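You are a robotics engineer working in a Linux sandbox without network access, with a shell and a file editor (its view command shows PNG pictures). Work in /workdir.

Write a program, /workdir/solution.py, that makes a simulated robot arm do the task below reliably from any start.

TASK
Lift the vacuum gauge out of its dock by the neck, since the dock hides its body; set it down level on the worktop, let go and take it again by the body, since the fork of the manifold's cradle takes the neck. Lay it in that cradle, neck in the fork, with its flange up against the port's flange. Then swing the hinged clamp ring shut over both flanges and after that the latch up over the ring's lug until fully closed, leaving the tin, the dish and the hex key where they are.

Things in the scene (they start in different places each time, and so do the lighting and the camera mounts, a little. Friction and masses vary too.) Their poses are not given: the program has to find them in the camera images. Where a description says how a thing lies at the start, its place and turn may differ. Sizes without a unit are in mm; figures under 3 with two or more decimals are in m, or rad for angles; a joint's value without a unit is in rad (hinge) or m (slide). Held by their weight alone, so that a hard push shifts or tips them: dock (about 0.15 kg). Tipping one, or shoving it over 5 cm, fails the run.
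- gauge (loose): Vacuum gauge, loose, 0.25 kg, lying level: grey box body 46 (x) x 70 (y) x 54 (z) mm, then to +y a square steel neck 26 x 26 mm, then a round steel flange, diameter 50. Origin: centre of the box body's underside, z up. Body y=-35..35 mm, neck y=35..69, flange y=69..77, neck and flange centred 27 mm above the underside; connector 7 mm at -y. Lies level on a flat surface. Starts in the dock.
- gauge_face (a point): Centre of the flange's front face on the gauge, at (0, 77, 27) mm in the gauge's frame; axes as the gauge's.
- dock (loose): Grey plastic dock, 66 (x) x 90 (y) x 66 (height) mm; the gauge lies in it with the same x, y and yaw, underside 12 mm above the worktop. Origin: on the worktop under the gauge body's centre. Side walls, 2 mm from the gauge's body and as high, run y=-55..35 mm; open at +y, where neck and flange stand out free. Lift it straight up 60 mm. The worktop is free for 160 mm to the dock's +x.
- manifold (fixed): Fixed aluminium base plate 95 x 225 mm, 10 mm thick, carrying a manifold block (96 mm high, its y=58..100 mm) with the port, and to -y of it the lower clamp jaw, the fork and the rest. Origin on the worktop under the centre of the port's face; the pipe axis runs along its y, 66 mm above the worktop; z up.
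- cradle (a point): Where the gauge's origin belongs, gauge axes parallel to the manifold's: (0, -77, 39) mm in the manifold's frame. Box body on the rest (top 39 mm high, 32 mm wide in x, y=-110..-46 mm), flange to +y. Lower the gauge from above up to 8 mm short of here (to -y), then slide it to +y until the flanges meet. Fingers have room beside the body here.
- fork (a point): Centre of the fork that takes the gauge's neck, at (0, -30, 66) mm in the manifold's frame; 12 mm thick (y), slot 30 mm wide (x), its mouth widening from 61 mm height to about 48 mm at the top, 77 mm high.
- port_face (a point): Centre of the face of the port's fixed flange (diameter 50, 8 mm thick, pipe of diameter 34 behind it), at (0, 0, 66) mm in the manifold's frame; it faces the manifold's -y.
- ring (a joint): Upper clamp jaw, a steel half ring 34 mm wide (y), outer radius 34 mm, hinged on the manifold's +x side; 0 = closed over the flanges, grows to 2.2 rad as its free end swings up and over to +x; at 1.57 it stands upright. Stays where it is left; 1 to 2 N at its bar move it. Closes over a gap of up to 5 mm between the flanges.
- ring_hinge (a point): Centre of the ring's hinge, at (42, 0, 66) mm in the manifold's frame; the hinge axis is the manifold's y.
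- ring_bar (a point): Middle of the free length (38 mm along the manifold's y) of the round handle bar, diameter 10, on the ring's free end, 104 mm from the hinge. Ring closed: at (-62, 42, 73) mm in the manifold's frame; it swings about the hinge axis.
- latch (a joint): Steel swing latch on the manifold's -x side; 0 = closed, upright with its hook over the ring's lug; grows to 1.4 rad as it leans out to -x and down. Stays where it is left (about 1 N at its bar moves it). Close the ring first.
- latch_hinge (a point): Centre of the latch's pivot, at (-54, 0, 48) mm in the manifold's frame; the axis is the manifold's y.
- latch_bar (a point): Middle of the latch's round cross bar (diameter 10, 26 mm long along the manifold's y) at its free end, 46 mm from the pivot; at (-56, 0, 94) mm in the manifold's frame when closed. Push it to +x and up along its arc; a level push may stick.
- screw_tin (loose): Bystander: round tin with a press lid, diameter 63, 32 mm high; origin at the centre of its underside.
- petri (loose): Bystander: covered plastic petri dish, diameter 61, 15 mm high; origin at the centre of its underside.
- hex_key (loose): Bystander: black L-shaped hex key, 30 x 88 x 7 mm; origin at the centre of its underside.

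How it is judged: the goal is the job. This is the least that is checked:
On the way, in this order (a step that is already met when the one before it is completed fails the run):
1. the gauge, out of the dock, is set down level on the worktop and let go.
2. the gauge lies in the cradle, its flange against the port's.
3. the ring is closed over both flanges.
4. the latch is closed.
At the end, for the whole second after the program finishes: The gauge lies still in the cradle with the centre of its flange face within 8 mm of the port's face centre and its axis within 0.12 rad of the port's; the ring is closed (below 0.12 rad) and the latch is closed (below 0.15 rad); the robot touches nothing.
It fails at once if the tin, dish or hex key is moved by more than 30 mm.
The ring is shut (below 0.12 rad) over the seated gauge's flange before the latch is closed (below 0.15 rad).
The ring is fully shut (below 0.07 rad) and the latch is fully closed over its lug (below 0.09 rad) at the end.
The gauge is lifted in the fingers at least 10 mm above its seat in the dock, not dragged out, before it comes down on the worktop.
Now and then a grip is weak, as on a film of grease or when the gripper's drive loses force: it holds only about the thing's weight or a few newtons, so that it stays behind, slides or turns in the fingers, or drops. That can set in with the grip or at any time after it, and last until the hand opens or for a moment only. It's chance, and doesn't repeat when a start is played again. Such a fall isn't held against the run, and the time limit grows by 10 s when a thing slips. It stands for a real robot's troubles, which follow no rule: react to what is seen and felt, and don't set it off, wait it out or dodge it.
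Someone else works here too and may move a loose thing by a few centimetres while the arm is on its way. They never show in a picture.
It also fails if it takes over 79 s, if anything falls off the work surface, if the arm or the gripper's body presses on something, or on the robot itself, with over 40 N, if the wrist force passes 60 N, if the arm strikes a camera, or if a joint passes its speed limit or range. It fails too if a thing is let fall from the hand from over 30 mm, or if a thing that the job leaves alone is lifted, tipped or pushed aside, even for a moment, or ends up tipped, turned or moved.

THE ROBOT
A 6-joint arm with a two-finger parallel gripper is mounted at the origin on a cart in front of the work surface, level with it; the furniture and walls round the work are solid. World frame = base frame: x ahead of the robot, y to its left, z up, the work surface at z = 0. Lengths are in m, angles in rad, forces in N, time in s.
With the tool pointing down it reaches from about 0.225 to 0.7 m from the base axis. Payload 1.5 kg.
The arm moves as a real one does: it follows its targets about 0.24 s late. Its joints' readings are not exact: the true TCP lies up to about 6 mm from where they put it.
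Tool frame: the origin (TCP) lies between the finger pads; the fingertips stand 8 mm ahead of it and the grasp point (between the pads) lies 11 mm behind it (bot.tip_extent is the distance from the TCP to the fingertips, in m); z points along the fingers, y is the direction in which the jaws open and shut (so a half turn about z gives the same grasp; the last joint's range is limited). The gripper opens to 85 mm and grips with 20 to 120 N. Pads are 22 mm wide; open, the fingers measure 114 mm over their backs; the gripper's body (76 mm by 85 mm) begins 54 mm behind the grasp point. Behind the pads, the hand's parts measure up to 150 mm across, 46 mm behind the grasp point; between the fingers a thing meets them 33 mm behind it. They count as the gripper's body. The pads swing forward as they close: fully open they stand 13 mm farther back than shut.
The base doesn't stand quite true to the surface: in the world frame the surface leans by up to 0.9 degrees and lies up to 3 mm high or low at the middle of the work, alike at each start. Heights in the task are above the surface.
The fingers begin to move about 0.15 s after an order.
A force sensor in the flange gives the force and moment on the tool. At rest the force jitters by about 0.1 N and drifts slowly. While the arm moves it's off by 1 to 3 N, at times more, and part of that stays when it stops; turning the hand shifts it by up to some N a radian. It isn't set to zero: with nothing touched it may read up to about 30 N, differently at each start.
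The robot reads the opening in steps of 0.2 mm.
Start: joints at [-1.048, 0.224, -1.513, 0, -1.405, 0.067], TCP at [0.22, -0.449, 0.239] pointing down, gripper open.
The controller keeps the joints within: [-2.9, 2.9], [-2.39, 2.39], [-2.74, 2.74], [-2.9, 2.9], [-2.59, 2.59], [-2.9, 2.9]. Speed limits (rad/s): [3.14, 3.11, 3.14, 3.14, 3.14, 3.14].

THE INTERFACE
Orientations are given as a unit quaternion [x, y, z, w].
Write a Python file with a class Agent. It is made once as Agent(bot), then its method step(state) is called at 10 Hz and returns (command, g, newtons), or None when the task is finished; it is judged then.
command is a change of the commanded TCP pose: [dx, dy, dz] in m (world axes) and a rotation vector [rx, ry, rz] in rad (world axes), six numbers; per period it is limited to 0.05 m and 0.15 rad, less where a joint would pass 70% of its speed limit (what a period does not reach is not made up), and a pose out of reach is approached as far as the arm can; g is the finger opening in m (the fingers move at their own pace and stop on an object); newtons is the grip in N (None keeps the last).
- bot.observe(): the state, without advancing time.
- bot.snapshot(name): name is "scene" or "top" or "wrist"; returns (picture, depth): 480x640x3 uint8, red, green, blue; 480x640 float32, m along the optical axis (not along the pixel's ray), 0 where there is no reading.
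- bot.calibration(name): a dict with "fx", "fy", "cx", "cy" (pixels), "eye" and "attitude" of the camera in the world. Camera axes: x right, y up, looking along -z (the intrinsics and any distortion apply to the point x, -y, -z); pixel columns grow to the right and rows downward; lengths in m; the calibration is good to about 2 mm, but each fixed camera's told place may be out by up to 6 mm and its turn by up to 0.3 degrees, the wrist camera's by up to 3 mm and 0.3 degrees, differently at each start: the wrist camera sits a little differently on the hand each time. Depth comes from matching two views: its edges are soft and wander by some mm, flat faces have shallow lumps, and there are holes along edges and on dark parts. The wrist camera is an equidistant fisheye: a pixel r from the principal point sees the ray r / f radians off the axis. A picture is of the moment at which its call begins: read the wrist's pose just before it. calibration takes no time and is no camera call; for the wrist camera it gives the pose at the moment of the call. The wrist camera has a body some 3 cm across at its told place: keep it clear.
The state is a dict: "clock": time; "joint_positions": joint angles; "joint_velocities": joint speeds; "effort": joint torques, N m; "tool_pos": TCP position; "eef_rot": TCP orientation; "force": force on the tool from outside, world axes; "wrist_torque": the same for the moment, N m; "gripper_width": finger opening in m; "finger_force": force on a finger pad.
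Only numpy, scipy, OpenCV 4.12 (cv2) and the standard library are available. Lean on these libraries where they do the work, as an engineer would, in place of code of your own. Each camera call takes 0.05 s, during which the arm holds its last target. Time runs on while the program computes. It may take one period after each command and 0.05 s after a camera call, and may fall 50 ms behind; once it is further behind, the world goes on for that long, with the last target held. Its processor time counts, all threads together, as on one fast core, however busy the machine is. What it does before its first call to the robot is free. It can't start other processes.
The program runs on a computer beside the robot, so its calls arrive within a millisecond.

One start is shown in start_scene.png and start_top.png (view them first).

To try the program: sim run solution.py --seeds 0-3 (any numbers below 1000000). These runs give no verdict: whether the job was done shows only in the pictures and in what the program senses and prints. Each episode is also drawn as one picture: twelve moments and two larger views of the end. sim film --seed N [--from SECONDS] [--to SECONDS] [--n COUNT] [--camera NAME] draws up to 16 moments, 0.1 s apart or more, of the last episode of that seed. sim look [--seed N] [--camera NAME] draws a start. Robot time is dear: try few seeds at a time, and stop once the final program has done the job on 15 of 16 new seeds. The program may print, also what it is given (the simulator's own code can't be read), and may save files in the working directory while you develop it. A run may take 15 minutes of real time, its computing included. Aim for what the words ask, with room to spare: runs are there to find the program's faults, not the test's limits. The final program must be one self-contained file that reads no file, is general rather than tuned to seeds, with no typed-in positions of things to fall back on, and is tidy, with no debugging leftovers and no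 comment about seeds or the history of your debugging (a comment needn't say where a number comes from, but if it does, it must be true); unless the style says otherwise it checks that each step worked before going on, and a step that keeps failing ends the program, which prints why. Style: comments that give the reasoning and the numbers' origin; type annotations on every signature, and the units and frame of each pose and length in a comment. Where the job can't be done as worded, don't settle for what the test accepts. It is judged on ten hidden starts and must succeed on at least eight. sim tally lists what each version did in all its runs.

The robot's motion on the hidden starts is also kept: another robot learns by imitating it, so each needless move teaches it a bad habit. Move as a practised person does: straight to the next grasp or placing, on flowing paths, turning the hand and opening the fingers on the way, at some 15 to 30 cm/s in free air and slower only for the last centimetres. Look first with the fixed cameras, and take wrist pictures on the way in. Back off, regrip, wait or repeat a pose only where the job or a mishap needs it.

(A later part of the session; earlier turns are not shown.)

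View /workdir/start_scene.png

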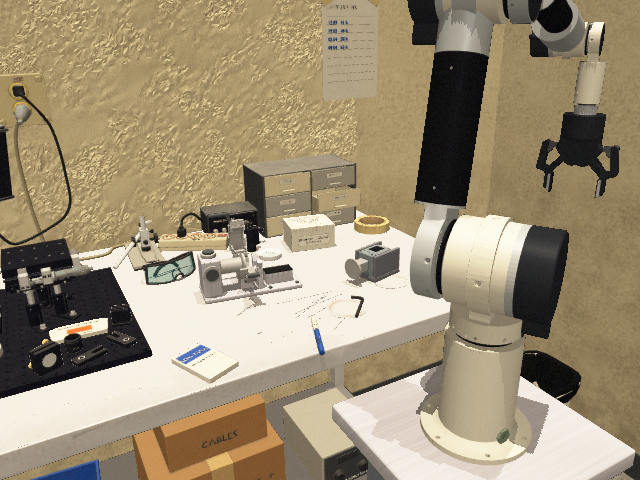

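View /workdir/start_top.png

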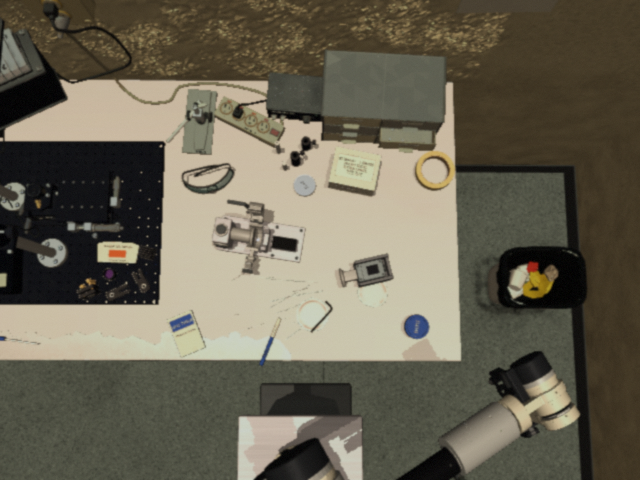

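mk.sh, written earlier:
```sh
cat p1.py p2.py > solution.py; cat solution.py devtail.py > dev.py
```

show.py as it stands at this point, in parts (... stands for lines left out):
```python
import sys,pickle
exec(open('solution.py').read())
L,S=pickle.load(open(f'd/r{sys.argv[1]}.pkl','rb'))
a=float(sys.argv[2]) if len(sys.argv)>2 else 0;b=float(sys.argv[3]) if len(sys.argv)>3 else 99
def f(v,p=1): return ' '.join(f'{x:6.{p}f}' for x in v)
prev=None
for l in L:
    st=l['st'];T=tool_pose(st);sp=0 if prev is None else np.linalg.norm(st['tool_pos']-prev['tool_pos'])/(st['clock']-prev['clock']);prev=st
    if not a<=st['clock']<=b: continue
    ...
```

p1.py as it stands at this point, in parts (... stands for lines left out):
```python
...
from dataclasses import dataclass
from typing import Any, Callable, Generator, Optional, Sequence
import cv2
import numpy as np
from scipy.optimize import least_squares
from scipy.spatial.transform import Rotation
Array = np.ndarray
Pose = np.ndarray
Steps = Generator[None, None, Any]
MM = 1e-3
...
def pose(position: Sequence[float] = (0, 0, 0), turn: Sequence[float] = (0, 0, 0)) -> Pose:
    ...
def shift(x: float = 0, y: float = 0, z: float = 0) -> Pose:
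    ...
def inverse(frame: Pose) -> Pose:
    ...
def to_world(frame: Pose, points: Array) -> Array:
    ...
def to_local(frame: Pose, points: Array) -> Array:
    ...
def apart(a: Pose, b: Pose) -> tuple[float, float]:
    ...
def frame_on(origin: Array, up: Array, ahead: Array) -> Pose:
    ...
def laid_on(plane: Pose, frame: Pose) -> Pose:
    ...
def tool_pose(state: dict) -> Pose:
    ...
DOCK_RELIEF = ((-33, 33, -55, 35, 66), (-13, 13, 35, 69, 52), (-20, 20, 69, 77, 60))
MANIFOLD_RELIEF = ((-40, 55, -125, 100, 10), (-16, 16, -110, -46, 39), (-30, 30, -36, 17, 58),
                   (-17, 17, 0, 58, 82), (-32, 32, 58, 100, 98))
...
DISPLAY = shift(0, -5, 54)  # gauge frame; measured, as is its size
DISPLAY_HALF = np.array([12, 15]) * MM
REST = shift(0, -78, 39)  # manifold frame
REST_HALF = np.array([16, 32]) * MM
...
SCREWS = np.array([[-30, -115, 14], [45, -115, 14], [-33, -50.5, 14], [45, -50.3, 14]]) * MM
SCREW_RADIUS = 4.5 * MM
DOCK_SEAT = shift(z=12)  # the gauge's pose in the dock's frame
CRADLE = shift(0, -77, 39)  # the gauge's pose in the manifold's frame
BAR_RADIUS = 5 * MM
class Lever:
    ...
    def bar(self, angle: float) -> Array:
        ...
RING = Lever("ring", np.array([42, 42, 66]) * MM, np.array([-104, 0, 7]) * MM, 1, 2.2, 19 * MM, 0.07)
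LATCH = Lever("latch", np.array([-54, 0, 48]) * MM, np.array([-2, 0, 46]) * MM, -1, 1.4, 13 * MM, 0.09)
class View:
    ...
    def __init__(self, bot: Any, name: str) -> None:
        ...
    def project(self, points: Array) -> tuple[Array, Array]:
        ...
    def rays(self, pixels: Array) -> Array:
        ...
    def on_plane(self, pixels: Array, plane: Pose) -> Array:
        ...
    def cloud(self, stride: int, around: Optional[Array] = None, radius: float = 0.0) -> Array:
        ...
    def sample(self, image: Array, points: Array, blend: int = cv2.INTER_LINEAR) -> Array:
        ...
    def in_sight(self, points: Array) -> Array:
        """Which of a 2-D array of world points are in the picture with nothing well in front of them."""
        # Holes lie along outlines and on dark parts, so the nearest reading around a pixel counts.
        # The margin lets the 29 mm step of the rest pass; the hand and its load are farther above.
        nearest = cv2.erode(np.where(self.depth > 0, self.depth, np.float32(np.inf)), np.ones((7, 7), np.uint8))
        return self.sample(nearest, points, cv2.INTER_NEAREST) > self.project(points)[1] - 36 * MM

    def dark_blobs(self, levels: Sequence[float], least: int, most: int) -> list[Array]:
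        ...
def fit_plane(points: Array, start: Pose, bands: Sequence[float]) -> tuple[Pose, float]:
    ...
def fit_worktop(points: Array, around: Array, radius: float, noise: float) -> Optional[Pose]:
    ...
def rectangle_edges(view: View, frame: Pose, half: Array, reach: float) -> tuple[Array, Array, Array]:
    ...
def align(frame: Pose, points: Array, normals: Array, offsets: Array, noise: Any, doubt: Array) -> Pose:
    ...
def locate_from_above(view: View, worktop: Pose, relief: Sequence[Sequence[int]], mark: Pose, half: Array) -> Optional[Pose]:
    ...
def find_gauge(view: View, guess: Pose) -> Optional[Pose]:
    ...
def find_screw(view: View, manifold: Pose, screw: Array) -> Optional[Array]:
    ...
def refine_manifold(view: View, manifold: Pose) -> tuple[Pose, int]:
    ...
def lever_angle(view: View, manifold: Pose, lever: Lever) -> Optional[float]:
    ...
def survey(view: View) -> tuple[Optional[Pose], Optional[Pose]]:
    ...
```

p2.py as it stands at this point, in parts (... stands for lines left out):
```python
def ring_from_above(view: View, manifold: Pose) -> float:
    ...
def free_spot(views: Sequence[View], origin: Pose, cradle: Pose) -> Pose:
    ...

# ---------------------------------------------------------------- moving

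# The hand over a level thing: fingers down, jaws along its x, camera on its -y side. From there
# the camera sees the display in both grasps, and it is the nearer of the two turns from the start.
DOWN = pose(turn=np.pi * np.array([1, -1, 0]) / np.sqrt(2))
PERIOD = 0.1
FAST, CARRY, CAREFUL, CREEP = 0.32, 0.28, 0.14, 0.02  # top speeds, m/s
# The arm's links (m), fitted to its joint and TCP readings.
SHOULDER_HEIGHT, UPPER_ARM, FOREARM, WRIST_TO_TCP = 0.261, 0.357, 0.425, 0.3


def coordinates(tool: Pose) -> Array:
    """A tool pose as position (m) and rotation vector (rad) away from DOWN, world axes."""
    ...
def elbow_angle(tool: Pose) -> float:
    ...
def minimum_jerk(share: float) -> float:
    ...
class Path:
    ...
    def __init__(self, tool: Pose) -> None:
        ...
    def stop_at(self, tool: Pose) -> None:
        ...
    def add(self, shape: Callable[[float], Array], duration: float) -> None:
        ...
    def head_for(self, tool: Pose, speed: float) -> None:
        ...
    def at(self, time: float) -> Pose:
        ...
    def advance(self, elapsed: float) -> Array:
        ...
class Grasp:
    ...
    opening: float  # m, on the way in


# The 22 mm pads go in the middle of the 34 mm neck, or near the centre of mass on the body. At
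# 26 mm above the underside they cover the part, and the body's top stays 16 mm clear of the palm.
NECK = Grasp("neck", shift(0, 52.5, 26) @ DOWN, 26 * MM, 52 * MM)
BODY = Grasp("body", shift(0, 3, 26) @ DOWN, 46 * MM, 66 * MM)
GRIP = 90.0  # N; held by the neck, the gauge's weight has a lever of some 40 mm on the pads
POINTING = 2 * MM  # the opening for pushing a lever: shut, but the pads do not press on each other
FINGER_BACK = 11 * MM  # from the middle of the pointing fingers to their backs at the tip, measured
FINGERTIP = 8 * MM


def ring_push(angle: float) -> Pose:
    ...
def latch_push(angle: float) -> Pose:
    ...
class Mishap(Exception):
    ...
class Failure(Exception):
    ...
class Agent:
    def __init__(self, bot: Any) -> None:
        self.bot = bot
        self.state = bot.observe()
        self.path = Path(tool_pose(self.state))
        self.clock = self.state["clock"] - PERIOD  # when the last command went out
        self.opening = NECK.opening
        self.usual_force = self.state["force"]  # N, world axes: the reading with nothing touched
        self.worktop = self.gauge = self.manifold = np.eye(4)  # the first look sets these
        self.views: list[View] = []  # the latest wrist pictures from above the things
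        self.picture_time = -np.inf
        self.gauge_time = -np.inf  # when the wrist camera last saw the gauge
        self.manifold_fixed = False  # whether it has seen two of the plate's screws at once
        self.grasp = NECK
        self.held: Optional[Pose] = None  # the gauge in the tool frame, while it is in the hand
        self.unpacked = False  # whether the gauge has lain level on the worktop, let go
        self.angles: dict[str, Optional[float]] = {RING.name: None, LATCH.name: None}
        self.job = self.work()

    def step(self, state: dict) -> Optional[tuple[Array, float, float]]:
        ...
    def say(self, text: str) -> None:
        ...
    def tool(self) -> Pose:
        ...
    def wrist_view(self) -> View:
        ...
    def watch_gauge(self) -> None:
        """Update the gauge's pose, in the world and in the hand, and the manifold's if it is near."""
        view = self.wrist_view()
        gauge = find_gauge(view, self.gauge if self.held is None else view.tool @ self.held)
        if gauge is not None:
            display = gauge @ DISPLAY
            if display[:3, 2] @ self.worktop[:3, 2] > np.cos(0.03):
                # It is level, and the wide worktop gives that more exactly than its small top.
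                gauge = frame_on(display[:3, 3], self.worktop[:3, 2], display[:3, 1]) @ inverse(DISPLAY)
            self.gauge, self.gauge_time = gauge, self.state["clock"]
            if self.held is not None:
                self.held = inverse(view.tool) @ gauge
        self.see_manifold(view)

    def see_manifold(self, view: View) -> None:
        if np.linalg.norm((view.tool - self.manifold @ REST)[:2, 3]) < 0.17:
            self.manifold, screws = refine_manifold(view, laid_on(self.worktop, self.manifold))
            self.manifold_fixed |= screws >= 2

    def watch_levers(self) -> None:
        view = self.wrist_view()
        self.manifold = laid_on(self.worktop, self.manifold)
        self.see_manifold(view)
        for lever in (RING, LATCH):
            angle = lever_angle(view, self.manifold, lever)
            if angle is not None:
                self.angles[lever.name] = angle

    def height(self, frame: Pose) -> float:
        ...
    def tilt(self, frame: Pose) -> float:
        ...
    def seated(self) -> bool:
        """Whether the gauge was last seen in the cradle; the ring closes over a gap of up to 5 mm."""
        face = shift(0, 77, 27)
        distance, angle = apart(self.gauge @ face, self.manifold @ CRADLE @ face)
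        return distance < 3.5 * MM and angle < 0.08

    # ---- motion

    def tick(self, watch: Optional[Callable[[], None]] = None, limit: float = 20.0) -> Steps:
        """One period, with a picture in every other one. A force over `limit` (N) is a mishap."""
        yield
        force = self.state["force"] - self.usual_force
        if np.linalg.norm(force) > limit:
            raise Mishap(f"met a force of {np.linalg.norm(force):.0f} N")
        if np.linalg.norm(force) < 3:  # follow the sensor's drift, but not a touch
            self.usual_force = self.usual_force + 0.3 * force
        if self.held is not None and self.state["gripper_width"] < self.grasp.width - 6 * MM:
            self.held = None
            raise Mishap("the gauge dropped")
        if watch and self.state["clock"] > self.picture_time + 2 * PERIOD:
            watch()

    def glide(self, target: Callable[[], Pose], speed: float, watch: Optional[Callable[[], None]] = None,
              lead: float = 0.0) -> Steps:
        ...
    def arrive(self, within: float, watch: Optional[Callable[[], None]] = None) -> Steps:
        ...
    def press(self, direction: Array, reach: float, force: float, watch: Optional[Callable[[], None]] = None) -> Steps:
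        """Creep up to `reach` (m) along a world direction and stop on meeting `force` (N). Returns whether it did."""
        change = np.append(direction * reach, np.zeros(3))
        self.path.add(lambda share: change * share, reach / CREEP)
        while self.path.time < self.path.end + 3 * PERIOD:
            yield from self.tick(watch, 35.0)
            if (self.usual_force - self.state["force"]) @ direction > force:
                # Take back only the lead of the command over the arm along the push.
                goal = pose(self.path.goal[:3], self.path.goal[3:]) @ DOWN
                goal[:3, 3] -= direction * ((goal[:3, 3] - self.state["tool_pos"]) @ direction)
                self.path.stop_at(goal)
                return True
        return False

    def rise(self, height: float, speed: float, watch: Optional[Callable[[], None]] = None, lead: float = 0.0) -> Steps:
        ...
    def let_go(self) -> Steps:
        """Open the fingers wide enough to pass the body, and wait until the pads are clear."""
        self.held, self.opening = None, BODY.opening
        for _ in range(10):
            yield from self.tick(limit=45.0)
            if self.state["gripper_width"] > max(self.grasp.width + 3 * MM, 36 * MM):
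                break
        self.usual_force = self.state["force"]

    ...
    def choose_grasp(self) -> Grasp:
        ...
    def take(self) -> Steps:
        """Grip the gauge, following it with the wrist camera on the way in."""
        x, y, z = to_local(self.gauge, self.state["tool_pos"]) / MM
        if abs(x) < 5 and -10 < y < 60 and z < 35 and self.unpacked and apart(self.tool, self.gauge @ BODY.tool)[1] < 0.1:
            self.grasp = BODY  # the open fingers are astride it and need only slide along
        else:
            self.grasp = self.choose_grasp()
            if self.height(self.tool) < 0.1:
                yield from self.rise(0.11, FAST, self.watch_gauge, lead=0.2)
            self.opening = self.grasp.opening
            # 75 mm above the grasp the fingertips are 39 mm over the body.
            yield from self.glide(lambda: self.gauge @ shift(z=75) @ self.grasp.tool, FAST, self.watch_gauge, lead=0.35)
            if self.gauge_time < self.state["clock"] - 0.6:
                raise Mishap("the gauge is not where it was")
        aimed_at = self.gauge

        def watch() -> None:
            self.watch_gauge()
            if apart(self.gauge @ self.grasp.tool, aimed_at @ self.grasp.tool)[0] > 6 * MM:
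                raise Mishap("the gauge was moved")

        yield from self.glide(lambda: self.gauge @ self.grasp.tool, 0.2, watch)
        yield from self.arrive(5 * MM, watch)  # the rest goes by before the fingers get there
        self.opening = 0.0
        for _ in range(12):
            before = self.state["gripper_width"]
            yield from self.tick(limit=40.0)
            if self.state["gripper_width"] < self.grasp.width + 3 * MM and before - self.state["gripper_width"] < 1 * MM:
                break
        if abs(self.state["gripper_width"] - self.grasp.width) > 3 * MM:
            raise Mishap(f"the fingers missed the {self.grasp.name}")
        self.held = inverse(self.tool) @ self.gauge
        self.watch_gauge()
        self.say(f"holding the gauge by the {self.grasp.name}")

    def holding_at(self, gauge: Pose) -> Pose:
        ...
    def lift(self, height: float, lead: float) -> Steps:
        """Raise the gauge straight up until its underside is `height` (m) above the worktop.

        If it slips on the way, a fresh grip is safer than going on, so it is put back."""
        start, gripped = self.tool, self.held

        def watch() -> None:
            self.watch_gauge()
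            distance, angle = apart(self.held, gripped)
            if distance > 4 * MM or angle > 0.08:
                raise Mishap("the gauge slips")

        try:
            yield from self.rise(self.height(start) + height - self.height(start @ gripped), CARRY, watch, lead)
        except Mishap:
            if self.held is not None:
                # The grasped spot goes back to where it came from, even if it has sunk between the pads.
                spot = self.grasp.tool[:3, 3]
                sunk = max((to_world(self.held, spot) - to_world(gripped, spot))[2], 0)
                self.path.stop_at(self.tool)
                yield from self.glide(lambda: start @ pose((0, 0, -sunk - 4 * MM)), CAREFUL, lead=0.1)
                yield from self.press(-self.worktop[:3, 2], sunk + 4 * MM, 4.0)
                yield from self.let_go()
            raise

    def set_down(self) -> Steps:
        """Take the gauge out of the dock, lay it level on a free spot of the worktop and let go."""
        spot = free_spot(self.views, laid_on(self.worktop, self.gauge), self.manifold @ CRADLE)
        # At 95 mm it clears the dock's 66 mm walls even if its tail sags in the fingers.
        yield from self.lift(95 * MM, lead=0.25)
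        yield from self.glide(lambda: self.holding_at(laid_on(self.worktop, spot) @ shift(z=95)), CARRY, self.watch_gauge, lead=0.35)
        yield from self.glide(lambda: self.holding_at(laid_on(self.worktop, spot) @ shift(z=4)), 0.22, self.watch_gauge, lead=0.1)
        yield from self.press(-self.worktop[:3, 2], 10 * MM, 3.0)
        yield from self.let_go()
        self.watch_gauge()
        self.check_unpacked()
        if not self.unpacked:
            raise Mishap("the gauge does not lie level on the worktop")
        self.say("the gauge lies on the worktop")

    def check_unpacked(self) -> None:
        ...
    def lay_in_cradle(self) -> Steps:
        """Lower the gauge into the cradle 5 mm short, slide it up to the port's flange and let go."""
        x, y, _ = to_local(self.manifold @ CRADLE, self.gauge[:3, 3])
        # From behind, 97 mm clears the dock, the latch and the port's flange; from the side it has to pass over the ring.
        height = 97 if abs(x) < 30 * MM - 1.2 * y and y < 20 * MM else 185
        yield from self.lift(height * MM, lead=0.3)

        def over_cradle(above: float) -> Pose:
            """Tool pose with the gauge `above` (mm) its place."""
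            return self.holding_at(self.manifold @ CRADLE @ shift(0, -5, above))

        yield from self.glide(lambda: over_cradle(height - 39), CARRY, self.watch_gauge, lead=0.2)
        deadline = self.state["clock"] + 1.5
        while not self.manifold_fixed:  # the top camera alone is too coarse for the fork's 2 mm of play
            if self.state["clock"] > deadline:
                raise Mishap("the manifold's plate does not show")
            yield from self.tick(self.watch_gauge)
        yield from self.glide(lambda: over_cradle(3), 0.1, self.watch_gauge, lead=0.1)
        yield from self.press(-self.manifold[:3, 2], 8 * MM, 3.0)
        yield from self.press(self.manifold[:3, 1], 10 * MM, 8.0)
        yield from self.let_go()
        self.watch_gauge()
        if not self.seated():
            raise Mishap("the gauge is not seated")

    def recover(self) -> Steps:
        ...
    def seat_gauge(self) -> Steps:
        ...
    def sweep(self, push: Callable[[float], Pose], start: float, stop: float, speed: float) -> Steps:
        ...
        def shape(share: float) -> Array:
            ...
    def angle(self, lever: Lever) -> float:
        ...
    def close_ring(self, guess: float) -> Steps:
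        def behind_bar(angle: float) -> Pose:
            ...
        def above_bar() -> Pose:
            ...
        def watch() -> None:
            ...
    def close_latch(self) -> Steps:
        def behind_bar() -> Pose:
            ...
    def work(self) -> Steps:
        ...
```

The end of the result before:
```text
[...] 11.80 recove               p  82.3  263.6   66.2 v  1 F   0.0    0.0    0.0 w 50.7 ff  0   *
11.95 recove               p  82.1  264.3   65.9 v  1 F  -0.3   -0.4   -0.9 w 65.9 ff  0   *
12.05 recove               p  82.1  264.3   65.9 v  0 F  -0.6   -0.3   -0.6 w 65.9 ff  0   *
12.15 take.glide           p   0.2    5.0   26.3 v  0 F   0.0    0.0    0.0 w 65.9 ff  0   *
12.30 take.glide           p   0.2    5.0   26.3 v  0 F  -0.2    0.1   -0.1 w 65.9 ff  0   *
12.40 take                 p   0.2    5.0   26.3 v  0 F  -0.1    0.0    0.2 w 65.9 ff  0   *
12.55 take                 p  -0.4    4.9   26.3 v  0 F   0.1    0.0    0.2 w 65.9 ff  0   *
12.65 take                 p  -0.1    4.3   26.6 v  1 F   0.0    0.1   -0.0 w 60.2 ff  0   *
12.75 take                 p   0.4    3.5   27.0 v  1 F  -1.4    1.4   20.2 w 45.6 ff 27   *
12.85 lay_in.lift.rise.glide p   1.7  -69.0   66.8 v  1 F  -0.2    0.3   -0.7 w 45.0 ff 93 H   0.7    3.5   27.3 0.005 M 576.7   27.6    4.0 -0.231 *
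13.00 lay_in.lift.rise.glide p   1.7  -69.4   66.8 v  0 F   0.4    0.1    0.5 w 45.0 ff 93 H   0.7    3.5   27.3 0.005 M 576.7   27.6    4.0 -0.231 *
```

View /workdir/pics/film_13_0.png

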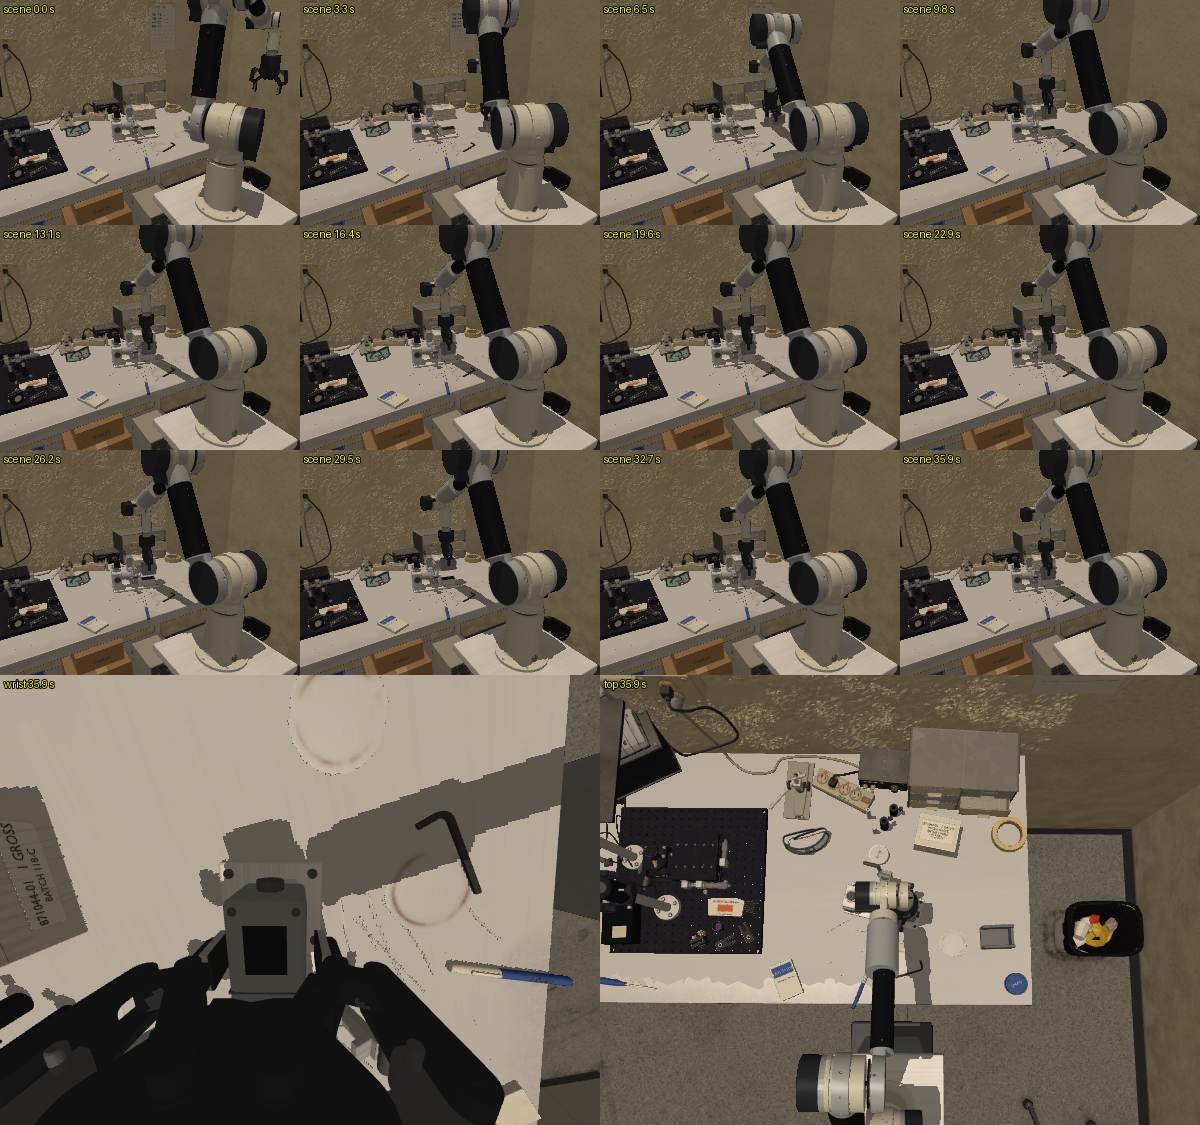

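```bash
cd /workdir; cat > jr.py <<'E'
import sys,pickle
exec(open('solution.py').read())
L,S=pickle.load(open(f'd/r{sys.argv[1]}.pkl','rb'))
def ik(T):
    w=to_world(T,np.array([0,0,-.29964]));r=np.sqrt(w[0]**2+w[1]**2-.0333**2);q1=np.arctan2(w[1],w[0])+np.arctan2(.0333,r);z=w[2]-.2609
    a,b=.35734,.42534;q3=np.arccos((r*r+z*z-a*a-b*b)/(2*a*b));q2=np.arctan2(r,z)-np.arctan2(b*np.sin(q3),a+b*np.cos(q3))
    c=np.arctan2(T[0,2]*np.cos(q1)+T[1,2]*np.sin(q1),T[2,2])%(2*np.pi)
    return np.array([q1,q2,-q3,q2+q3-c])
if __name__=='__main__':
  for l in L:
    if float(sys.argv[2])<l['st']['clock']<float(sys.argv[3]): print('%.2f'%l['st']['clock'],np.round(ik(l['sent'])*1e3,1),np.round(l['st']['joint_positions'][[0,1,2,4]]*1e3,1),np.round(l['st']['effort'][[0,1,2,4]],1))
E
python3 jr.py 0 2 6.3;echo; python3 jr.py 0 7.2 8.4
```

```text
2.10 [ -408.9   441.5 -1530.6 -1151.6] [ -431.    409.8 -1551.6 -1163.3] [  4.4 -10.5  19.2   1.6]
2.20 [ -409.    461.2 -1545.7 -1116.8] [ -420.4   422.  -1542.2 -1159.7] [  5.  -10.6  18.3   1.7]
2.35 [ -409.1   485.3 -1560.8 -1077.6] [ -412.6   433.9 -1535.  -1154.2] [ 5.5 -7.  17.2  1.9]
2.45 [ -409.3   522.4 -1578.  -1023.3] [ -410.7   443.1 -1534.9 -1140.7] [ 5.7 -2.4  6.8  2.1]
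2.60 [ -409.4   536.2 -1582.9 -1004.7] [ -409.6   467.2 -1544.9 -1104.2] [ 6.  -4.9  3.1  2.1]
2.70 [ -409.7   539.  -1584.3 -1000.5] [ -409.4   487.7 -1558.4 -1073. ] [ 6.  -6.2  4.9  1.9]
2.85 [ -410.    538.9 -1584.7 -1000. ] [ -409.4   518.1 -1573.3 -1031.5] [  6.2 -16.1   5.4   1.7]
2.95 [ -410.    538.9 -1584.7 -1000. ] [ -409.4   528.6 -1578.8 -1016.2] [  5.9 -14.6   4.9   1.6]
3.10 [ -410.    538.9 -1584.7 -1000. ] [ -409.4   534.6 -1582.6 -1005.3] [  5.5 -12.1   4.3   1.7]
3.20 [ -410.    538.9 -1584.7 -1000. ] [ -409.4   536.  -1583.8 -1002.5] [  5.2 -11.5   4.2   1.7]
3.30 [ -410.    538.9 -1584.7 -1000. ] [ -409.4   536.7 -1584.4 -1001.1] [  4.9 -11.2   4.2   1.7]
3.40 [ -410.    538.9 -1584.7 -1000. ] [ -409.4   537.2 -1584.8 -1000.6] [  4.7 -11.3   4.1   1.6]
3.50 [ -410.    538.9 -1584.7 -1000. ] [ -409.3   537.  -1584.6 -1000.6] [  4.6 -10.4   3.8   1.7]
3.60 [ -410.    531.2 -1582.2 -1010.3] [ -409.3   537.  -1584.6 -1000.6] [  4.5 -10.3   3.8   1.8]
3.75 [ -409.9   511.7 -1574.6 -1037.4] [ -409.3   537.  -1584.6 -1000.6] [  4.6 -13.5   4.2   1.5]
3.85 [ -409.7   470.6 -1553.1 -1099.9] [ -409.3   537.  -1584.6 -1000.6] [  4.6 -32.    7.3  -0.8]
4.00 [ -409.6   447.5 -1536.6 -1139.6] [ -409.4   529.8 -1585.  -1017. ] [  4.5 -51.8  21.3  -2.3]
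4.10 [ -403.9   439.4 -1510.6 -1174.2] [ -409.4   510.  -1578.2 -1048.1] [  4.7 -47.2  22.9  -1.8]
4.25 [ -388.6   462.2 -1475.8 -1187.5] [ -409.4   473.  -1555.9 -1099.1] [  6.4 -32.9  19.7  -1.9]
4.35 [ -350.6   524.9 -1385.4 -1214.9] [ -408.    458.2 -1540.6 -1129.8] [  8.3 -30.3  23.6  -1.7]
4.50 [ -322.9   576.7 -1308.7 -1239. ] [ -397.1   455.  -1502.5 -1165.9] [ 9.7  0.9 25.5 -1.6]
4.60 [ -290.8   649.9 -1209.5 -1262.9] [ -380.9   471.  -1460.7 -1186.4] [ 9.6  8.9 26.7 -1.6]
4.75 [ -279.4   686.6 -1184.4 -1247.6] [ -346.7   528.3 -1372.4 -1216.1] [ 7.3 -5.5 23.4 -1.8]
4.85 [ -275.9   726.9 -1197.4 -1193.7] [ -324.2   572.1 -1310.4 -1234.6] [ 6.7 -4.6 21.9 -1.4]
5.00 [ -276.2   750.3 -1212.6 -1154.4] [ -295.7   638.4 -1231.9 -1242.7] [  4.1 -16.2  14.8  -0.7]
5.10 [ -276.3   774.9 -1222.2 -1121.1] [ -285.3   672.7 -1211.3 -1235.2] [  4.7 -12.1  16.1   2.4]
5.25 [ -276.3   782.2 -1223.5 -1113.5] [ -278.5   717.8 -1208.6 -1191.2] [  5.5 -18.5  12.9   2. ]
5.35 [ -276.4   785.  -1224.3 -1110. ] [ -277.2   741.4 -1208.9 -1161.9] [  5.9 -17.7   3.8   1.7]
5.45 [ -276.4   787.6 -1225.2 -1106.5] [ -276.8   760.5 -1214.5 -1139.2] [  6.1 -21.7   6.4   1.7]
5.55 [ -276.4   790.2 -1226.  -1103.1] [ -276.6   772.8 -1220.2 -1125. ] [  6.2 -22.    7.2   1.8]
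5.65 [ -276.4   792.9 -1226.8 -1099.6] [ -276.4   779.4 -1222.8 -1115.8] [  6.2 -19.6   6.2   1.8]
5.75 [ -276.4   792.9 -1226.8 -1099.6] [ -276.3   783.6 -1224.4 -1109.6] [  6.1 -18.3   5.9   1.7]
5.85 [ -276.3   784.7 -1224.2 -1110.3] [ -275.6   785.1 -1224.6 -1108. ] [ 4.2 -7.4  3.6  3.1]
5.95 [ -276.3   784.7 -1224.2 -1110.3] [ -275.4   785.3 -1224.6 -1106.6] [ 4.8 -7.6  3.4  3.2]
6.05 [ -276.3   784.7 -1224.2 -1110.3] [ -275.4   785.8 -1225.  -1104.8] [  4.8 -18.3   5.5   1.4]
6.15 [ -285.4   791.7 -1212.9 -1115.3] [ -275.4   785.8 -1225.1 -1104.6] [  4.5 -20.8   5.1   0.5]

7.25 [ -350.    848.9 -1118.7 -1157.3] [ -348.9   847.2 -1120.  -1157.3] [ -5.6 -17.7  18.7  -1.7]
7.35 [ -349.9   842.8 -1116.4 -1165.7] [ -349.    847.4 -1118.9 -1157.5] [ -6.4 -17.3  17.7  -1.5]
7.50 [ -349.9   827.  -1109.5 -1188.4] [ -349.    847.4 -1118.9 -1157.5] [ -6.5 -18.7  17.9  -1.8]
7.60 [ -349.8   792.4 -1087.3 -1245.2] [ -349.5   847.5 -1118.6 -1160. ] [ -5.7 -34.5  19.5  -2.2]
7.75 [ -349.7   771.3 -1067.3 -1286.2] [ -350.    842.8 -1115.3 -1177.3] [ -5.4 -59.2  23.6  -2.1]
7.85 [ -347.1   749.7 -1049.8 -1325.6] [ -350.    825.7 -1105.8 -1202.5] [ -5.1 -55.5  23.7  -2.1]
8.00 [ -339.1   735.5 -1062.9 -1327.4] [ -350.    792.4 -1082.3 -1251.3] [ -4.2 -43.8  19.8  -2. ]
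8.10 [ -312.8   699.2 -1121.1 -1304.6] [ -350.    775.1 -1069.4 -1282.1] [  0.3 -48.   19.4  -1.7]
8.25 [ -285.3   665.3 -1175.1 -1283.9] [ -348.4   750.2 -1062.9 -1311.2] [ 10.7 -48.9   9.5  -1.3]
8.35 [ -231.7   608.9 -1263.9 -1251.9] [ -337.3   730.9 -1073.9 -1313.3] [ 10.7 -52.   -2.8  -0.3]
```

```bash
cd /workdir; cat > ed.py <<'E'
def rep(fn,*pairs):
    s=open(fn).read()
    for a,b in zip(pairs[::2],pairs[1::2]):
        assert s.count(a)==1,(s.count(a),a)
        s=s.replace(a,b)
    open(fn,'w').write(s)
E
python3 - <<'E'
from ed import rep
rep('p1.py','''        # The margin lets the 29 mm step of the rest pass; the hand and its load are farther above.
''','''        # The margin keeps out the gauge's black connector, 20 mm above the rest when it is seated.
''',"[1] - 36 * MM","[1] - 14 * MM")
rep('p2.py','''        if np.linalg.norm(force) < 3:  # follow the sensor's drift, but not a touch
            self.usual_force = self.usual_force + 0.3 * force
''','''        if drift:  # the sensor's error creeps, whereas a touch of this stiff arm jumps by some 10 N a period
            self.usual_force = self.usual_force + np.clip(0.5 * force, -1, 1)
''',"limit: float = 20.0) -> Steps:","limit: float = 20.0, drift: bool = True) -> Steps:",
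"self.tick(watch, 35.0)","self.tick(watch, 35.0, drift=False)",
"self.tick(limit=45.0)","self.tick(limit=45.0, drift=False)",
"self.tick(limit=40.0)","self.tick(limit=40.0, drift=False)",
'''                # Take back only the lead of the command over the arm along the push.
''','''                # Take back the command's lead over the arm along the push, and a little more to ease off.
''','''self.state["tool_pos"]) @ direction)
''','''self.state["tool_pos"]) @ direction + 0.4 * MM)
''',"0.14, 0.02  #","0.14, 0.014  #","GRIP = 90.0","GRIP = 70.0",
"FAST, self.watch_gauge, lead=0.35)","FAST, self.watch_gauge, lead=0.55)",
"shift(z=4)), 0.22, self.watch_gauge, lead=0.1)","shift(z=2)), 0.2, self.watch_gauge)",
"over_cradle(3), 0.1, self.watch_gauge, lead=0.1)","over_cradle(2), 0.11, self.watch_gauge)",
"CARRY, self.watch_gauge, lead=0.2)","CARRY, self.watch_gauge, lead=0.3)",
"screws >= 2","screws > 0","has seen two of the plate's screws at once","has seen a screw of the manifold's plate",
'''        if np.linalg.norm((view.tool - self.manifold @ REST)[:2, 3]) < 0.17:
            self.manifold, screws = refine_manifold(view, laid_on(self.worktop, self.manifold))
''','''        self.manifold = laid_on(self.worktop, self.manifold)
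        if np.linalg.norm((view.tool - self.manifold @ REST)[:2, 3]) < 0.17:
            self.manifold, screws = refine_manifold(view, self.manifold)
''','''        view = self.wrist_view()
        self.manifold = laid_on(self.worktop, self.manifold)
''','''        view = self.wrist_view()
''','''        try:
            yield from self.rise(self.height(start) + height''','''        try:
            # The joints break free one after another, which swings a brisk start some 4 mm sideways (measured).
            yield from self.rise(self.height(start) + 5 * MM, 0.02, lead=0.2)
            yield from self.rise(self.height(start) + height''','''CARRY, watch, lead)''','''0.2, watch, lead)''')
E
sh mk.sh; sim run dev.py --seeds 0; python3 show.py 1 2 30
```

```text
seed 0: ran (18.27 s, 0.07 s of it while the program computed)
  peaks (forces smoothed over 0.04 s; joint_speed as a share of its limit): {'wrist_N': 24.66, 'joint_speed': 0.38}
  printed:
      0.0 s  guess 1.9970310731596441
      3.5 s  holding the gauge by the neck
      6.7 s  the gauge lies on the worktop
      7.9 s  holding the gauge by the body
     12.1 s  the gauge is seated
     17.0 s  giving up: the ring's stop was not felt
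    log 1
seed 0 drawn, picture: /workdir/pics/film_15_0.png
1 run
 2.12 take.glide           p -13.8   46.1  108.3 v 13 F  -0.3   -0.1    0.2 w 52.0 ff  0   
 2.22 take.glide           p  -7.4   49.0  104.1 v  8 F  -0.3   -0.2    0.2 w 52.0 ff  0   
 2.37 take.glide           p  -1.7   50.8   92.8 v  9 F  -0.1    0.1   -0.3 w 52.0 ff  0   
 2.47 take.glide           p   3.0   49.7   81.8 v 12 F   0.6   -0.0    0.5 w 52.0 ff  0   
 2.62 take.glide           p   2.9   50.5   56.5 v 17 F   0.1   -0.1   -0.4 w 52.0 ff  0   
 2.72 take.arrive          p   2.2   51.2   43.4 v 13 F   0.1    0.5   -0.6 w 52.0 ff  0   
 2.87 take.arrive          p   1.0   51.9   32.0 v  8 F  -0.2   -0.5    0.3 w 52.0 ff  0   
 2.97 take                 p   1.1   52.0   29.3 v  3 F   0.2    0.1    0.4 w 52.0 ff  0   
 3.12 take                 p   1.0   52.1   27.7 v  1 F   0.5   -0.3   -0.4 w 52.0 ff  0   
 3.22 take                 p   0.9   52.2   27.2 v  1 F   0.3   -0.4   -0.0 w 46.1 ff  0   
 3.32 take                 p   0.8   52.2   26.9 v  0 F   0.2   -0.5   -0.2 w 31.2 ff  0   
 3.42 take                 p   0.9   52.2   27.0 v  0 F   0.2    1.8   11.2 w 24.5 ff 71   
 3.52 set_do.lift.rise.glide p   2.6   54.0   39.6 v  0 F  -0.5    1.4   10.4 w 24.5 ff 71 H   0.5   52.2   26.9 0.003  
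 3.67 set_do.lift.rise.glide p   2.6   54.0   39.6 v  0 F  -0.1    0.7    9.4 w 24.5 ff 71 H   0.5   52.2   26.9 0.003  
 3.77 set_do.lift.rise.glide p   2.6   54.0   39.6 v  0 F  -0.1    0.3    8.4 w 24.5 ff 71 H   0.5   52.2   26.9 0.003  
 3.87 set_do.lift.rise.glide p   2.6   54.0   39.6 v  0 F   0.0    0.1    7.3 w 24.5 ff 71 H   0.5   52.2   26.9 0.003  
 3.97 set_do.lift.rise.glide p   2.6   54.0   39.6 v  0 F   0.1    0.0    6.3 w 24.5 ff 71 H   0.6   52.2   27.0 0.002  
 4.12 set_do.lift.rise.glide p   2.1   54.2   39.8 v  0 F   0.7   -1.2   -6.1 w 24.5 ff 69 H   0.6   52.2   27.0 0.002  
 4.22 set_do.lift.rise.glide p  -1.0   55.8   44.0 v  6 F   0.2   -0.5   -6.2 w 24.5 ff 69 H   0.3   52.4   27.6 0.010  
 4.37 set_do.glide         p   0.1   55.1   64.8 v 14 F  -0.7    0.1   -5.3 w 24.5 ff 69 H   0.3   52.4   27.6 0.010  
 4.47 set_do.glide         p   1.5   54.4   81.9 v 17 F  -0.1    0.4   -4.2 w 24.5 ff 69 H   0.5   52.3   27.3 0.003  
 4.62 set_do.glide         p   3.0   54.2  105.0 v 15 F  -0.4   -0.5   -1.9 w 24.5 ff 69 H   0.5   52.3   27.3 0.003  
 4.72 set_do.glide         p   7.3   57.1  113.9 v 10 F  -0.2   -0.4   -1.6 w 24.5 ff 69 H   0.6   52.2   27.2 0.003  
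 4.87 set_do.glide         p  23.6   66.7  123.7 v 14 F  -0.0   -0.3   -0.2 w 24.5 ff 69 H   0.6   52.2   27.2 0.003  
 4.97 set_do.glide         p  39.3   77.7  125.2 v 19 F  -0.0    0.1   -0.3 w 24.5 ff 69 H   0.8   52.2   27.1 0.009  
 5.12 set_do.glide         p  70.2   98.1  125.7 v 25 F  -0.1    0.4   -0.6 w 24.5 ff 69 H   0.8   52.2   27.1 0.009  
 5.22 set_do.glide         p  88.2  110.7  125.4 v 22 F   0.8   -0.3    0.2 w 24.5 ff 69 H   0.7   52.2   27.1 0.009  
 5.37 set_do.glide         p 109.7  125.8  118.1 v 18 F   0.4    0.6    0.4 w 24.5 ff 69 H   0.7   52.2   27.1 0.009  
 5.47 set_do.glide         p 115.1  131.0  106.7 v 14 F  -0.5    0.3    0.1 w 24.5 ff 69 H   0.7   52.1   27.0 0.007  
 5.62 set_do.glide         p 122.6  132.7   83.2 v 16 F  -0.1    0.1   -0.1 w 24.5 ff 69 H   0.7   52.1   27.0 0.007  
 5.72 set_do.glide         p 123.7  133.1   66.5 v 17 F   0.4   -0.6   -0.1 w 24.5 ff 69 H   1.0   52.0   27.0 0.013  
 5.87 set_do.press         p 122.1  134.1   43.6 v 15 F  -0.1   -0.1   -0.6 w 24.5 ff 69 H   1.0   52.0   27.0 0.013  
 5.97 set_do.press         p 122.2  134.2   36.3 v  7 F   0.2    0.1    0.3 w 24.5 ff 69 H   1.0   52.0   27.0 0.013  
 6.07 set_do.press         p 122.6  134.2   32.6 v  4 F  -0.2    0.9    0.1 w 24.5 ff 69 H   1.0   52.0   27.0 0.013  
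 6.17 set_do.press         p 122.8  134.3   30.2 v  2 F  -0.6    0.6    0.2 w 24.5 ff 69 H   1.0   52.0   27.0 0.013  
 6.27 set_do.press         p 122.8  134.3   28.1 v  2 F  -0.5   -0.0   -0.3 w 24.5 ff 69 H   1.0   52.0   27.0 0.013  
 6.37 set_do.let_go        p 122.9  134.4   27.5 v  1 F  -2.3    3.1   13.5 w 24.5 ff 71   
 6.47 set_do.let_go        p 123.3  134.3   27.4 v  0 F  -3.6    3.6   19.3 w 24.5 ff 72   
 6.57 set_do.let_go        p 123.5  134.2   27.1 v  0 F  -0.5    0.1    2.7 w 30.6 ff  0   
 6.67 take.glide           p   0.5   52.5   26.5 v  0 F   0.0    0.0    0.0 w 45.3 ff  0   
 6.82 take.glide           p   0.5   52.5   26.6 v  0 F   0.2    0.2    0.2 w 65.6 ff  0   
 6.92 take.glide           p  -0.1   52.4   26.5 v  1 F  -0.1    0.4    0.4 w 65.9 ff  0   
 7.07 take.glide           p  -1.4   43.2   26.5 v  6 F  -0.1    0.1   -0.0 w 65.9 ff  0   
 7.17 take.glide           p  -0.1   31.2   27.0 v 12 F   0.3    0.3    0.5 w 65.9 ff  0   *
 7.32 take.arrive          p   0.2   13.0   26.3 v 12 F   0.1   -0.7   -0.4 w 65.9 ff  0   *
 7.42 take                 p   0.1    7.4   25.9 v  6 F  -0.3   -0.2   -0.3 w 65.9 ff  0   *
 7.57 take                 p   0.2    4.4   26.3 v  2 F   0.5    0.2   -0.1 w 65.9 ff  0   *
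 7.67 take                 p   0.4    3.7   26.5 v  1 F   0.5    0.4   -0.8 w 60.2 ff  0   *
 7.77 take                 p   0.5    3.4   26.6 v  0 F   3.3    3.7   25.3 w 45.6 ff 28   *
 7.87 lay_in.lift.rise.glide p  89.9 -227.0   27.2 v  0 F  -0.1    0.6    1.9 w 45.1 ff 75 H   0.6    3.5   26.8 0.002 M 579.5   26.7    3.9 -0.243 *
 8.02 lay_in.lift.rise.glide p  89.9 -227.0   27.2 v  0 F  -0.0    0.3    1.9 w 45.1 ff 76 H   0.6    3.5   26.8 0.002 M 579.5   26.7    3.9 -0.243 *
 8.12 lay_in.lift.rise.glide p  89.9 -227.1   27.2 v  0 F   0.4    0.9    1.5 w 45.1 ff 76 H   0.6    3.5   26.8 0.002 M 579.5   26.7    3.9 -0.243 *
 8.22 lay_in.lift.rise.glide p  89.6 -227.3   27.2 v  0 F   0.5   -0.1    0.2 w 45.1 ff 76 H   0.6    3.5   26.8 0.002 M 579.5   26.7    3.9 -0.243 *
 8.32 lay_in.lift.rise.glide p  88.8 -227.5   27.3 v  1 F  -0.1   -0.4   -2.0 w 45.1 ff 76 H   0.5    3.5   26.8 0.003 M 579.5   26.7    3.9 -0.243 *
 8.47 lay_in.lift.rise.glide p  87.5 -227.5   27.7 v  1 F  -0.5   -0.4   -4.2 w 45.1 ff 75 H   0.5    3.5   26.8 0.003 M 579.5   26.7    3.9 -0.243 *
 8.57 lay_in.lift.rise.glide p  87.3 -227.5   32.8 v  5 F   0.0   -0.1   -4.1 w 45.1 ff 75 H   0.4    3.5   26.8 0.008 M 579.5   26.7    3.9 -0.243 *
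 8.72 lay_in.lift.rise.glide p  89.3 -227.7   51.0 v 12 F   0.2   -0.2   -1.2 w 45.1 ff 75 H   0.4    3.5   26.8 0.008 M 579.5   26.7    3.9 -0.243 *
 8.82 lay_in.glide         p  89.3 -227.7   66.5 v 15 F  -0.5    0.2   -2.2 w 45.1 ff 75 H   0.6    3.5   26.8 0.003 M 579.5   26.7    3.9 -0.243 *
 8.97 lay_in.glide         p  90.5 -227.9   93.1 v 18 F   0.0   -0.7    0.4 w 45.1 ff 75 H   0.6    3.5   26.8 0.003 M 579.5   26.7    3.9 -0.243 *
 9.07 lay_in.glide         p  89.7 -228.0  106.2 v 13 F  -0.1   -0.1   -0.2 w 45.1 ff 75 H   0.7    3.5   26.8 0.002 M 579.5   26.7    3.7 -0.243 *
 9.22 lay_in.glide         p  88.3 -224.2  120.4 v 10 F   0.3   -0.7   -0.1 w 45.1 ff 75 H   0.7    3.5   26.8 0.002 M 579.5   26.7    3.7 -0.243 *
 9.32 lay_in.glide         p  84.9 -213.9  124.5 v 12 F   0.6    0.2   -0.3 w 45.1 ff 75 H   0.7    3.5   26.8 0.005 M 577.4   27.2    3.7 -0.242 *
 9.47 lay_in.glide         p  69.1 -189.7  126.0 v 19 F   0.4   -0.3   -0.1 w 45.1 ff 75 H   0.7    3.5   26.8 0.005 M 577.4   27.2    3.7 -0.242 *
 9.57 lay_in.glide         p  56.4 -173.2  126.4 v 23 F   0.6   -0.0    0.0 w 45.1 ff 75 H   0.6    3.5   26.8 0.002 M 579.8   30.4    3.8 -0.242 *
 9.72 lay_in.glide         p  35.5 -139.2  126.9 v 27 F  -0.6    0.2   -0.5 w 45.1 ff 75 H   0.6    3.5   26.8 0.002 M 579.8   30.4    3.8 -0.242 *
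 9.82 lay_in.glide         p  23.8 -121.1  127.1 v 23 F   0.5    0.4   -0.1 w 45.1 ff 75 H   0.6    3.5   26.8 0.002 M 580.1   32.0    4.0 -0.240 *
 9.97 lay_in.glide         p  10.6  -97.4  126.9 v 18 F  -0.6    0.1   -0.2 w 45.1 ff 75 H   0.6    3.5   26.8 0.002 M 580.1   32.0    4.0 -0.240 *
10.07 lay_in.glide         p   6.2  -89.3  125.1 v 10 F   0.6    0.1    0.4 w 45.1 ff 75 H   0.6    3.6   26.8 0.003 M 580.3   32.7    4.0 -0.240 *
10.22 lay_in.glide         p   3.0  -82.6  118.1 v  7 F   0.0   -0.4    0.0 w 45.1 ff 75 H   0.6    3.6   26.8 0.003 M 580.3   32.7    4.0 -0.240 *
10.32 lay_in.glide         p   3.5  -81.0  111.9 v  6 F   0.5   -0.5    0.6 w 45.1 ff 75 H   0.8    3.6   26.8 0.008 M 579.5   33.2    4.0 -0.235 *
10.47 lay_in.glide         p   1.9  -79.8   94.7 v 12 F   0.4    0.5   -0.3 w 45.1 ff 75 H   0.8    3.6   26.8 0.008 M 579.5   33.2    4.0 -0.235 *
10.57 lay_in.glide         p   1.9  -79.2   85.0 v 10 F   0.1   -0.4   -0.0 w 45.1 ff 75 H   0.7    3.5   26.8 0.003 M 579.1   33.2    4.0 -0.234 *
10.72 lay_in.press         p   1.3  -78.9   74.5 v  7 F  -0.0   -0.1    0.3 w 45.1 ff 75 H   0.7    3.5   26.8 0.003 M 579.1   33.2    4.0 -0.234 *
10.82 lay_in.press         p   1.2  -78.7   71.4 v  3 F  -0.3   -0.2   -0.3 w 45.1 ff 75 H   0.7    3.5   26.8 0.003 M 579.1   33.2    4.0 -0.234 *
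10.92 lay_in.press         p   1.3  -78.6   69.6 v  2 F   0.2    0.3   -0.3 w 45.1 ff 75 H   0.7    3.5   26.8 0.003 M 579.1   33.2    4.0 -0.234 *
11.02 lay_in.press         p   1.2  -78.6   67.9 v  2 F   0.1    0.1   -0.5 w 45.1 ff 75 H   0.7    3.5   26.8 0.003 M 579.1   33.2    4.0 -0.234 *
11.12 lay_in.press         p   1.1  -78.6   66.3 v  2 F  -1.5    0.7   10.5 w 45.1 ff 77 H   0.7    3.5   26.8 0.003 M 579.1   33.2    4.0 -0.234 *
11.22 lay_in.press         p   1.1  -78.6   66.3 v  0 F  -2.6    0.3   15.3 w 45.1 ff 77 H   0.7    3.5   26.8 0.003 M 579.1   33.2    4.0 -0.234 *
11.32 lay_in.press         p   1.2  -78.6   66.3 v  0 F  -1.7   -1.6   12.7 w 45.1 ff 77 H   0.7    3.5   26.8 0.003 M 579.1   33.2    4.0 -0.234 *
11.42 lay_in.press         p   1.2  -78.3   66.3 v  0 F   0.1   -3.0    9.8 w 45.1 ff 77 H   0.7    3.5   26.8 0.003 M 579.1   33.2    4.0 -0.234 *
11.52 lay_in.press         p   1.0  -77.3   66.3 v  1 F   0.1   -2.3    9.4 w 45.1 ff 77 H   0.7    3.5   26.8 0.003 M 579.1   33.2    4.0 -0.234 *
11.62 lay_in.press         p   0.8  -76.1   66.3 v  1 F  -0.1   -2.2    9.0 w 45.1 ff 77 H   0.7    3.5   26.8 0.003 M 579.1   33.2    4.0 -0.234 *
11.72 lay_in.press         p   0.6  -74.7   66.3 v  1 F   0.3   -2.1    8.5 w 45.1 ff 76 H   0.7    3.5   26.8 0.003 M 579.1   33.2    4.0 -0.234 *
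11.82 lay_in.press         p   0.4  -74.2   66.3 v  1 F  -0.4   -7.7    6.2 w 45.1 ff 76 H   0.7    3.5   26.8 0.003 M 579.1   33.2    4.0 -0.234 *
11.92 lay_in.let_go        p   0.5  -74.2   66.3 v  0 F  -2.4  -11.0   12.9 w 45.1 ff 76  M 579.1   33.2    4.0 -0.234 *
12.02 lay_in.let_go        p   0.4  -74.2   66.3 v  0 F  -1.7  -11.8   11.8 w 45.1 ff 77  M 579.1   33.2    4.0 -0.234 *
12.12 close_.rise.glide    p   0.5  -73.7   66.1 v  1 F   0.0    0.0    0.0 w 51.0 ff  0 - -  *
12.27 close_.rise.glide    p   0.3  -73.0   65.9 v  1 F  -0.8   -0.2   -0.5 w 65.9 ff  0 - -  *
12.37 close_.rise.glide    p  -0.6  -72.8   66.2 v  1 F  -0.3    0.1   -0.4 w 65.9 ff  0 - -  *
12.52 close_.glide         p  -1.1  -73.2   73.3 v  5 F  -0.2    0.4   -0.9 w 65.9 ff  0 - -  *
12.62 close_.glide         p  -0.6  -74.0   88.3 v 15 F  -0.4   -0.1    0.2 w 65.9 ff  0 - -  *
12.77 close_.glide         p   2.0  -73.7  120.3 v 21 F  -0.1   -0.2    0.2 w 53.0 ff  0 - -  *
12.87 close_.glide         p   5.1  -73.0  141.5 v 21 F  -0.3   -0.5   -0.1 w 37.8 ff  0 - -  *
13.02 close_.glide         p  19.7  -61.8  174.4 v 25 F   0.6   -0.6    0.3 w 15.2 ff  0 - -  *
13.12 close_.glide         p  33.3  -48.4  186.9 v 23 F  -0.7    0.4    0.5 w  2.4 ff  0 - 0.51  *
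13.27 close_.glide         p  61.5  -20.8  193.9 v 27 F  -0.0    0.6   -0.3 w  2.1 ff  0 - 0.51  *
13.37 close_.glide         p  78.8   -2.9  196.5 v 25 F   0.4    0.2   -0.3 w  2.1 ff  0 - 0.53  *
13.52 close_.glide         p 102.4   20.6  196.3 v 22 F   0.1    0.6    0.2 w  2.1 ff  0 - 0.53  *
13.62 close_.glide         p 110.8   29.4  194.6 v 13 F   0.0   -0.2   -0.3 w  2.1 ff  0 1.98 0.53  *
13.77 close_.glide         p 119.5   35.8  187.4 v  9 F   0.3   -0.3    0.7 w  2.1 ff  0 1.98 0.53  *
13.87 close_.glide         p 115.1   37.4  178.9 v  9 F  -0.7   -0.3   -0.3 w  2.1 ff  0 1.95 0.53  *
14.02 close_.sweep         p 116.7   40.4  168.6 v  7 F   0.3    0.0    0.1 w  2.1 ff  0 1.95 0.53  *
14.12 close_.sweep         p 119.3   40.8  161.1 v  8 F   0.4   -0.1   -0.1 w  2.1 ff  0 1.98 0.53  *
14.27 close_.sweep         p 117.1   41.3  158.9 v  2 F   0.0   -0.2   -0.1 w  2.1 ff  0 1.98 0.53  *
14.37 close_.sweep         p 108.8   41.6  160.7 v  4 F   0.2    0.2   -0.1 w  2.1 ff  0 1.98 0.61  *
14.52 close_.sweep         p  98.9   41.8  164.7 v  7 F   1.6    0.1    1.8 w  1.9 ff  2 1.98 0.61  *
14.62 close_.sweep         p  95.4   41.9  168.2 v 10 F   4.3   -0.4    9.8 w  1.9 ff  6 1.98 0.52  *
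14.77 close_.sweep         p  74.6   42.3  174.2 v 14 F   1.2    0.4   15.2 w  1.9 ff  8 1.98 0.52  *
14.87 close_.sweep         p  58.4   42.1  175.4 v 15 F  -0.4   -0.7   20.0 w  1.9 ff 10 1.98 0.55  *
15.02 close_.sweep         p  31.6   42.1  173.0 v 18 F  -5.2   -0.0   14.3 w  2.1 ff  7 1.98 0.55  *
15.12 close_.sweep         p  16.4   41.6  164.0 v 18 F  -0.5    0.5   -2.6 w  1.9 ff  0 1.98 0.51  *
15.27 close_.sweep         p  -7.5   41.0  150.8 v 18 F  -0.3   -0.0   -3.2 w  1.9 ff  0 1.98 0.51  *
15.37 close_.sweep         p -18.8   41.1  140.8 v 15 F   0.1   -0.2   -2.0 w  1.9 ff  0 1.98 0.51  *
15.52 close_.sweep         p -35.3   40.7  123.4 v 16 F  -0.8   -0.2   -0.9 w  1.9 ff  0 1.98 0.51  *
15.62 close_.press         p -41.4   40.5  113.3 v 11 F   6.3   -1.4   -1.8 w  1.9 ff  3 1.98 0.51  *
15.77 close_.press         p -46.2   40.3  101.4 v  9 F  12.4   -1.0   -4.0 w  1.9 ff  7 1.98 0.51  *
15.87 close_.press         p -47.5   40.2   96.9 v  5 F  13.6   -0.6   -3.7 w  1.9 ff  8 1.98 0.51  *
15.97 close_.press         p -48.2   40.2   94.2 v  3 F  14.2   -0.9   -3.4 w  1.9 ff  8 1.98 0.51  *
16.07 close_.press         p -48.5   40.2   92.6 v  2 F  14.1   -1.7   -2.8 w  1.9 ff  8 1.98 0.51  *
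16.17 close_.press         p -48.7   40.3   91.6 v  1 F  13.0   -1.9   -2.3 w  1.9 ff  7 1.98 0.51  *
16.27 close_.press         p -48.8   40.3   90.8 v  1 F  12.2   -2.5   -1.8 w  1.9 ff  7 1.98 0.51  *
16.37 close_.press         p -49.0   40.3   89.7 v  1 F  11.1   -2.5   -1.5 w  1.9 ff  6 1.98 0.51  *
16.47 close_.press         p -49.2   40.3   88.2 v  2 F  10.4   -2.0   -1.4 w  1.9 ff  6 1.98 0.51  *
16.57 close_.press         p -49.4   40.3   86.7 v  1 F  10.2   -1.4   -1.2 w  1.9 ff  6 1.98 0.51  *
16.67 close_.press         p -49.5   40.3   85.3 v  1 F   9.3   -1.4   -0.9 w  1.9 ff  5 1.98 0.51  *
16.77 close_.press         p -49.6   40.3   84.0 v  1 F   8.9   -1.8   -1.1 w  1.9 ff  5 1.98 0.51  *
16.87 close_.press         p -49.7   40.3   83.3 v  1 F   9.1   -1.5   -0.9 w  1.9 ff  5 1.98 0.51  *
16.97                      p -49.7   40.3   82.9 v  0 F   8.8   -2.0   -0.9 w  1.9 ff  5 1.98 0.51  *
```

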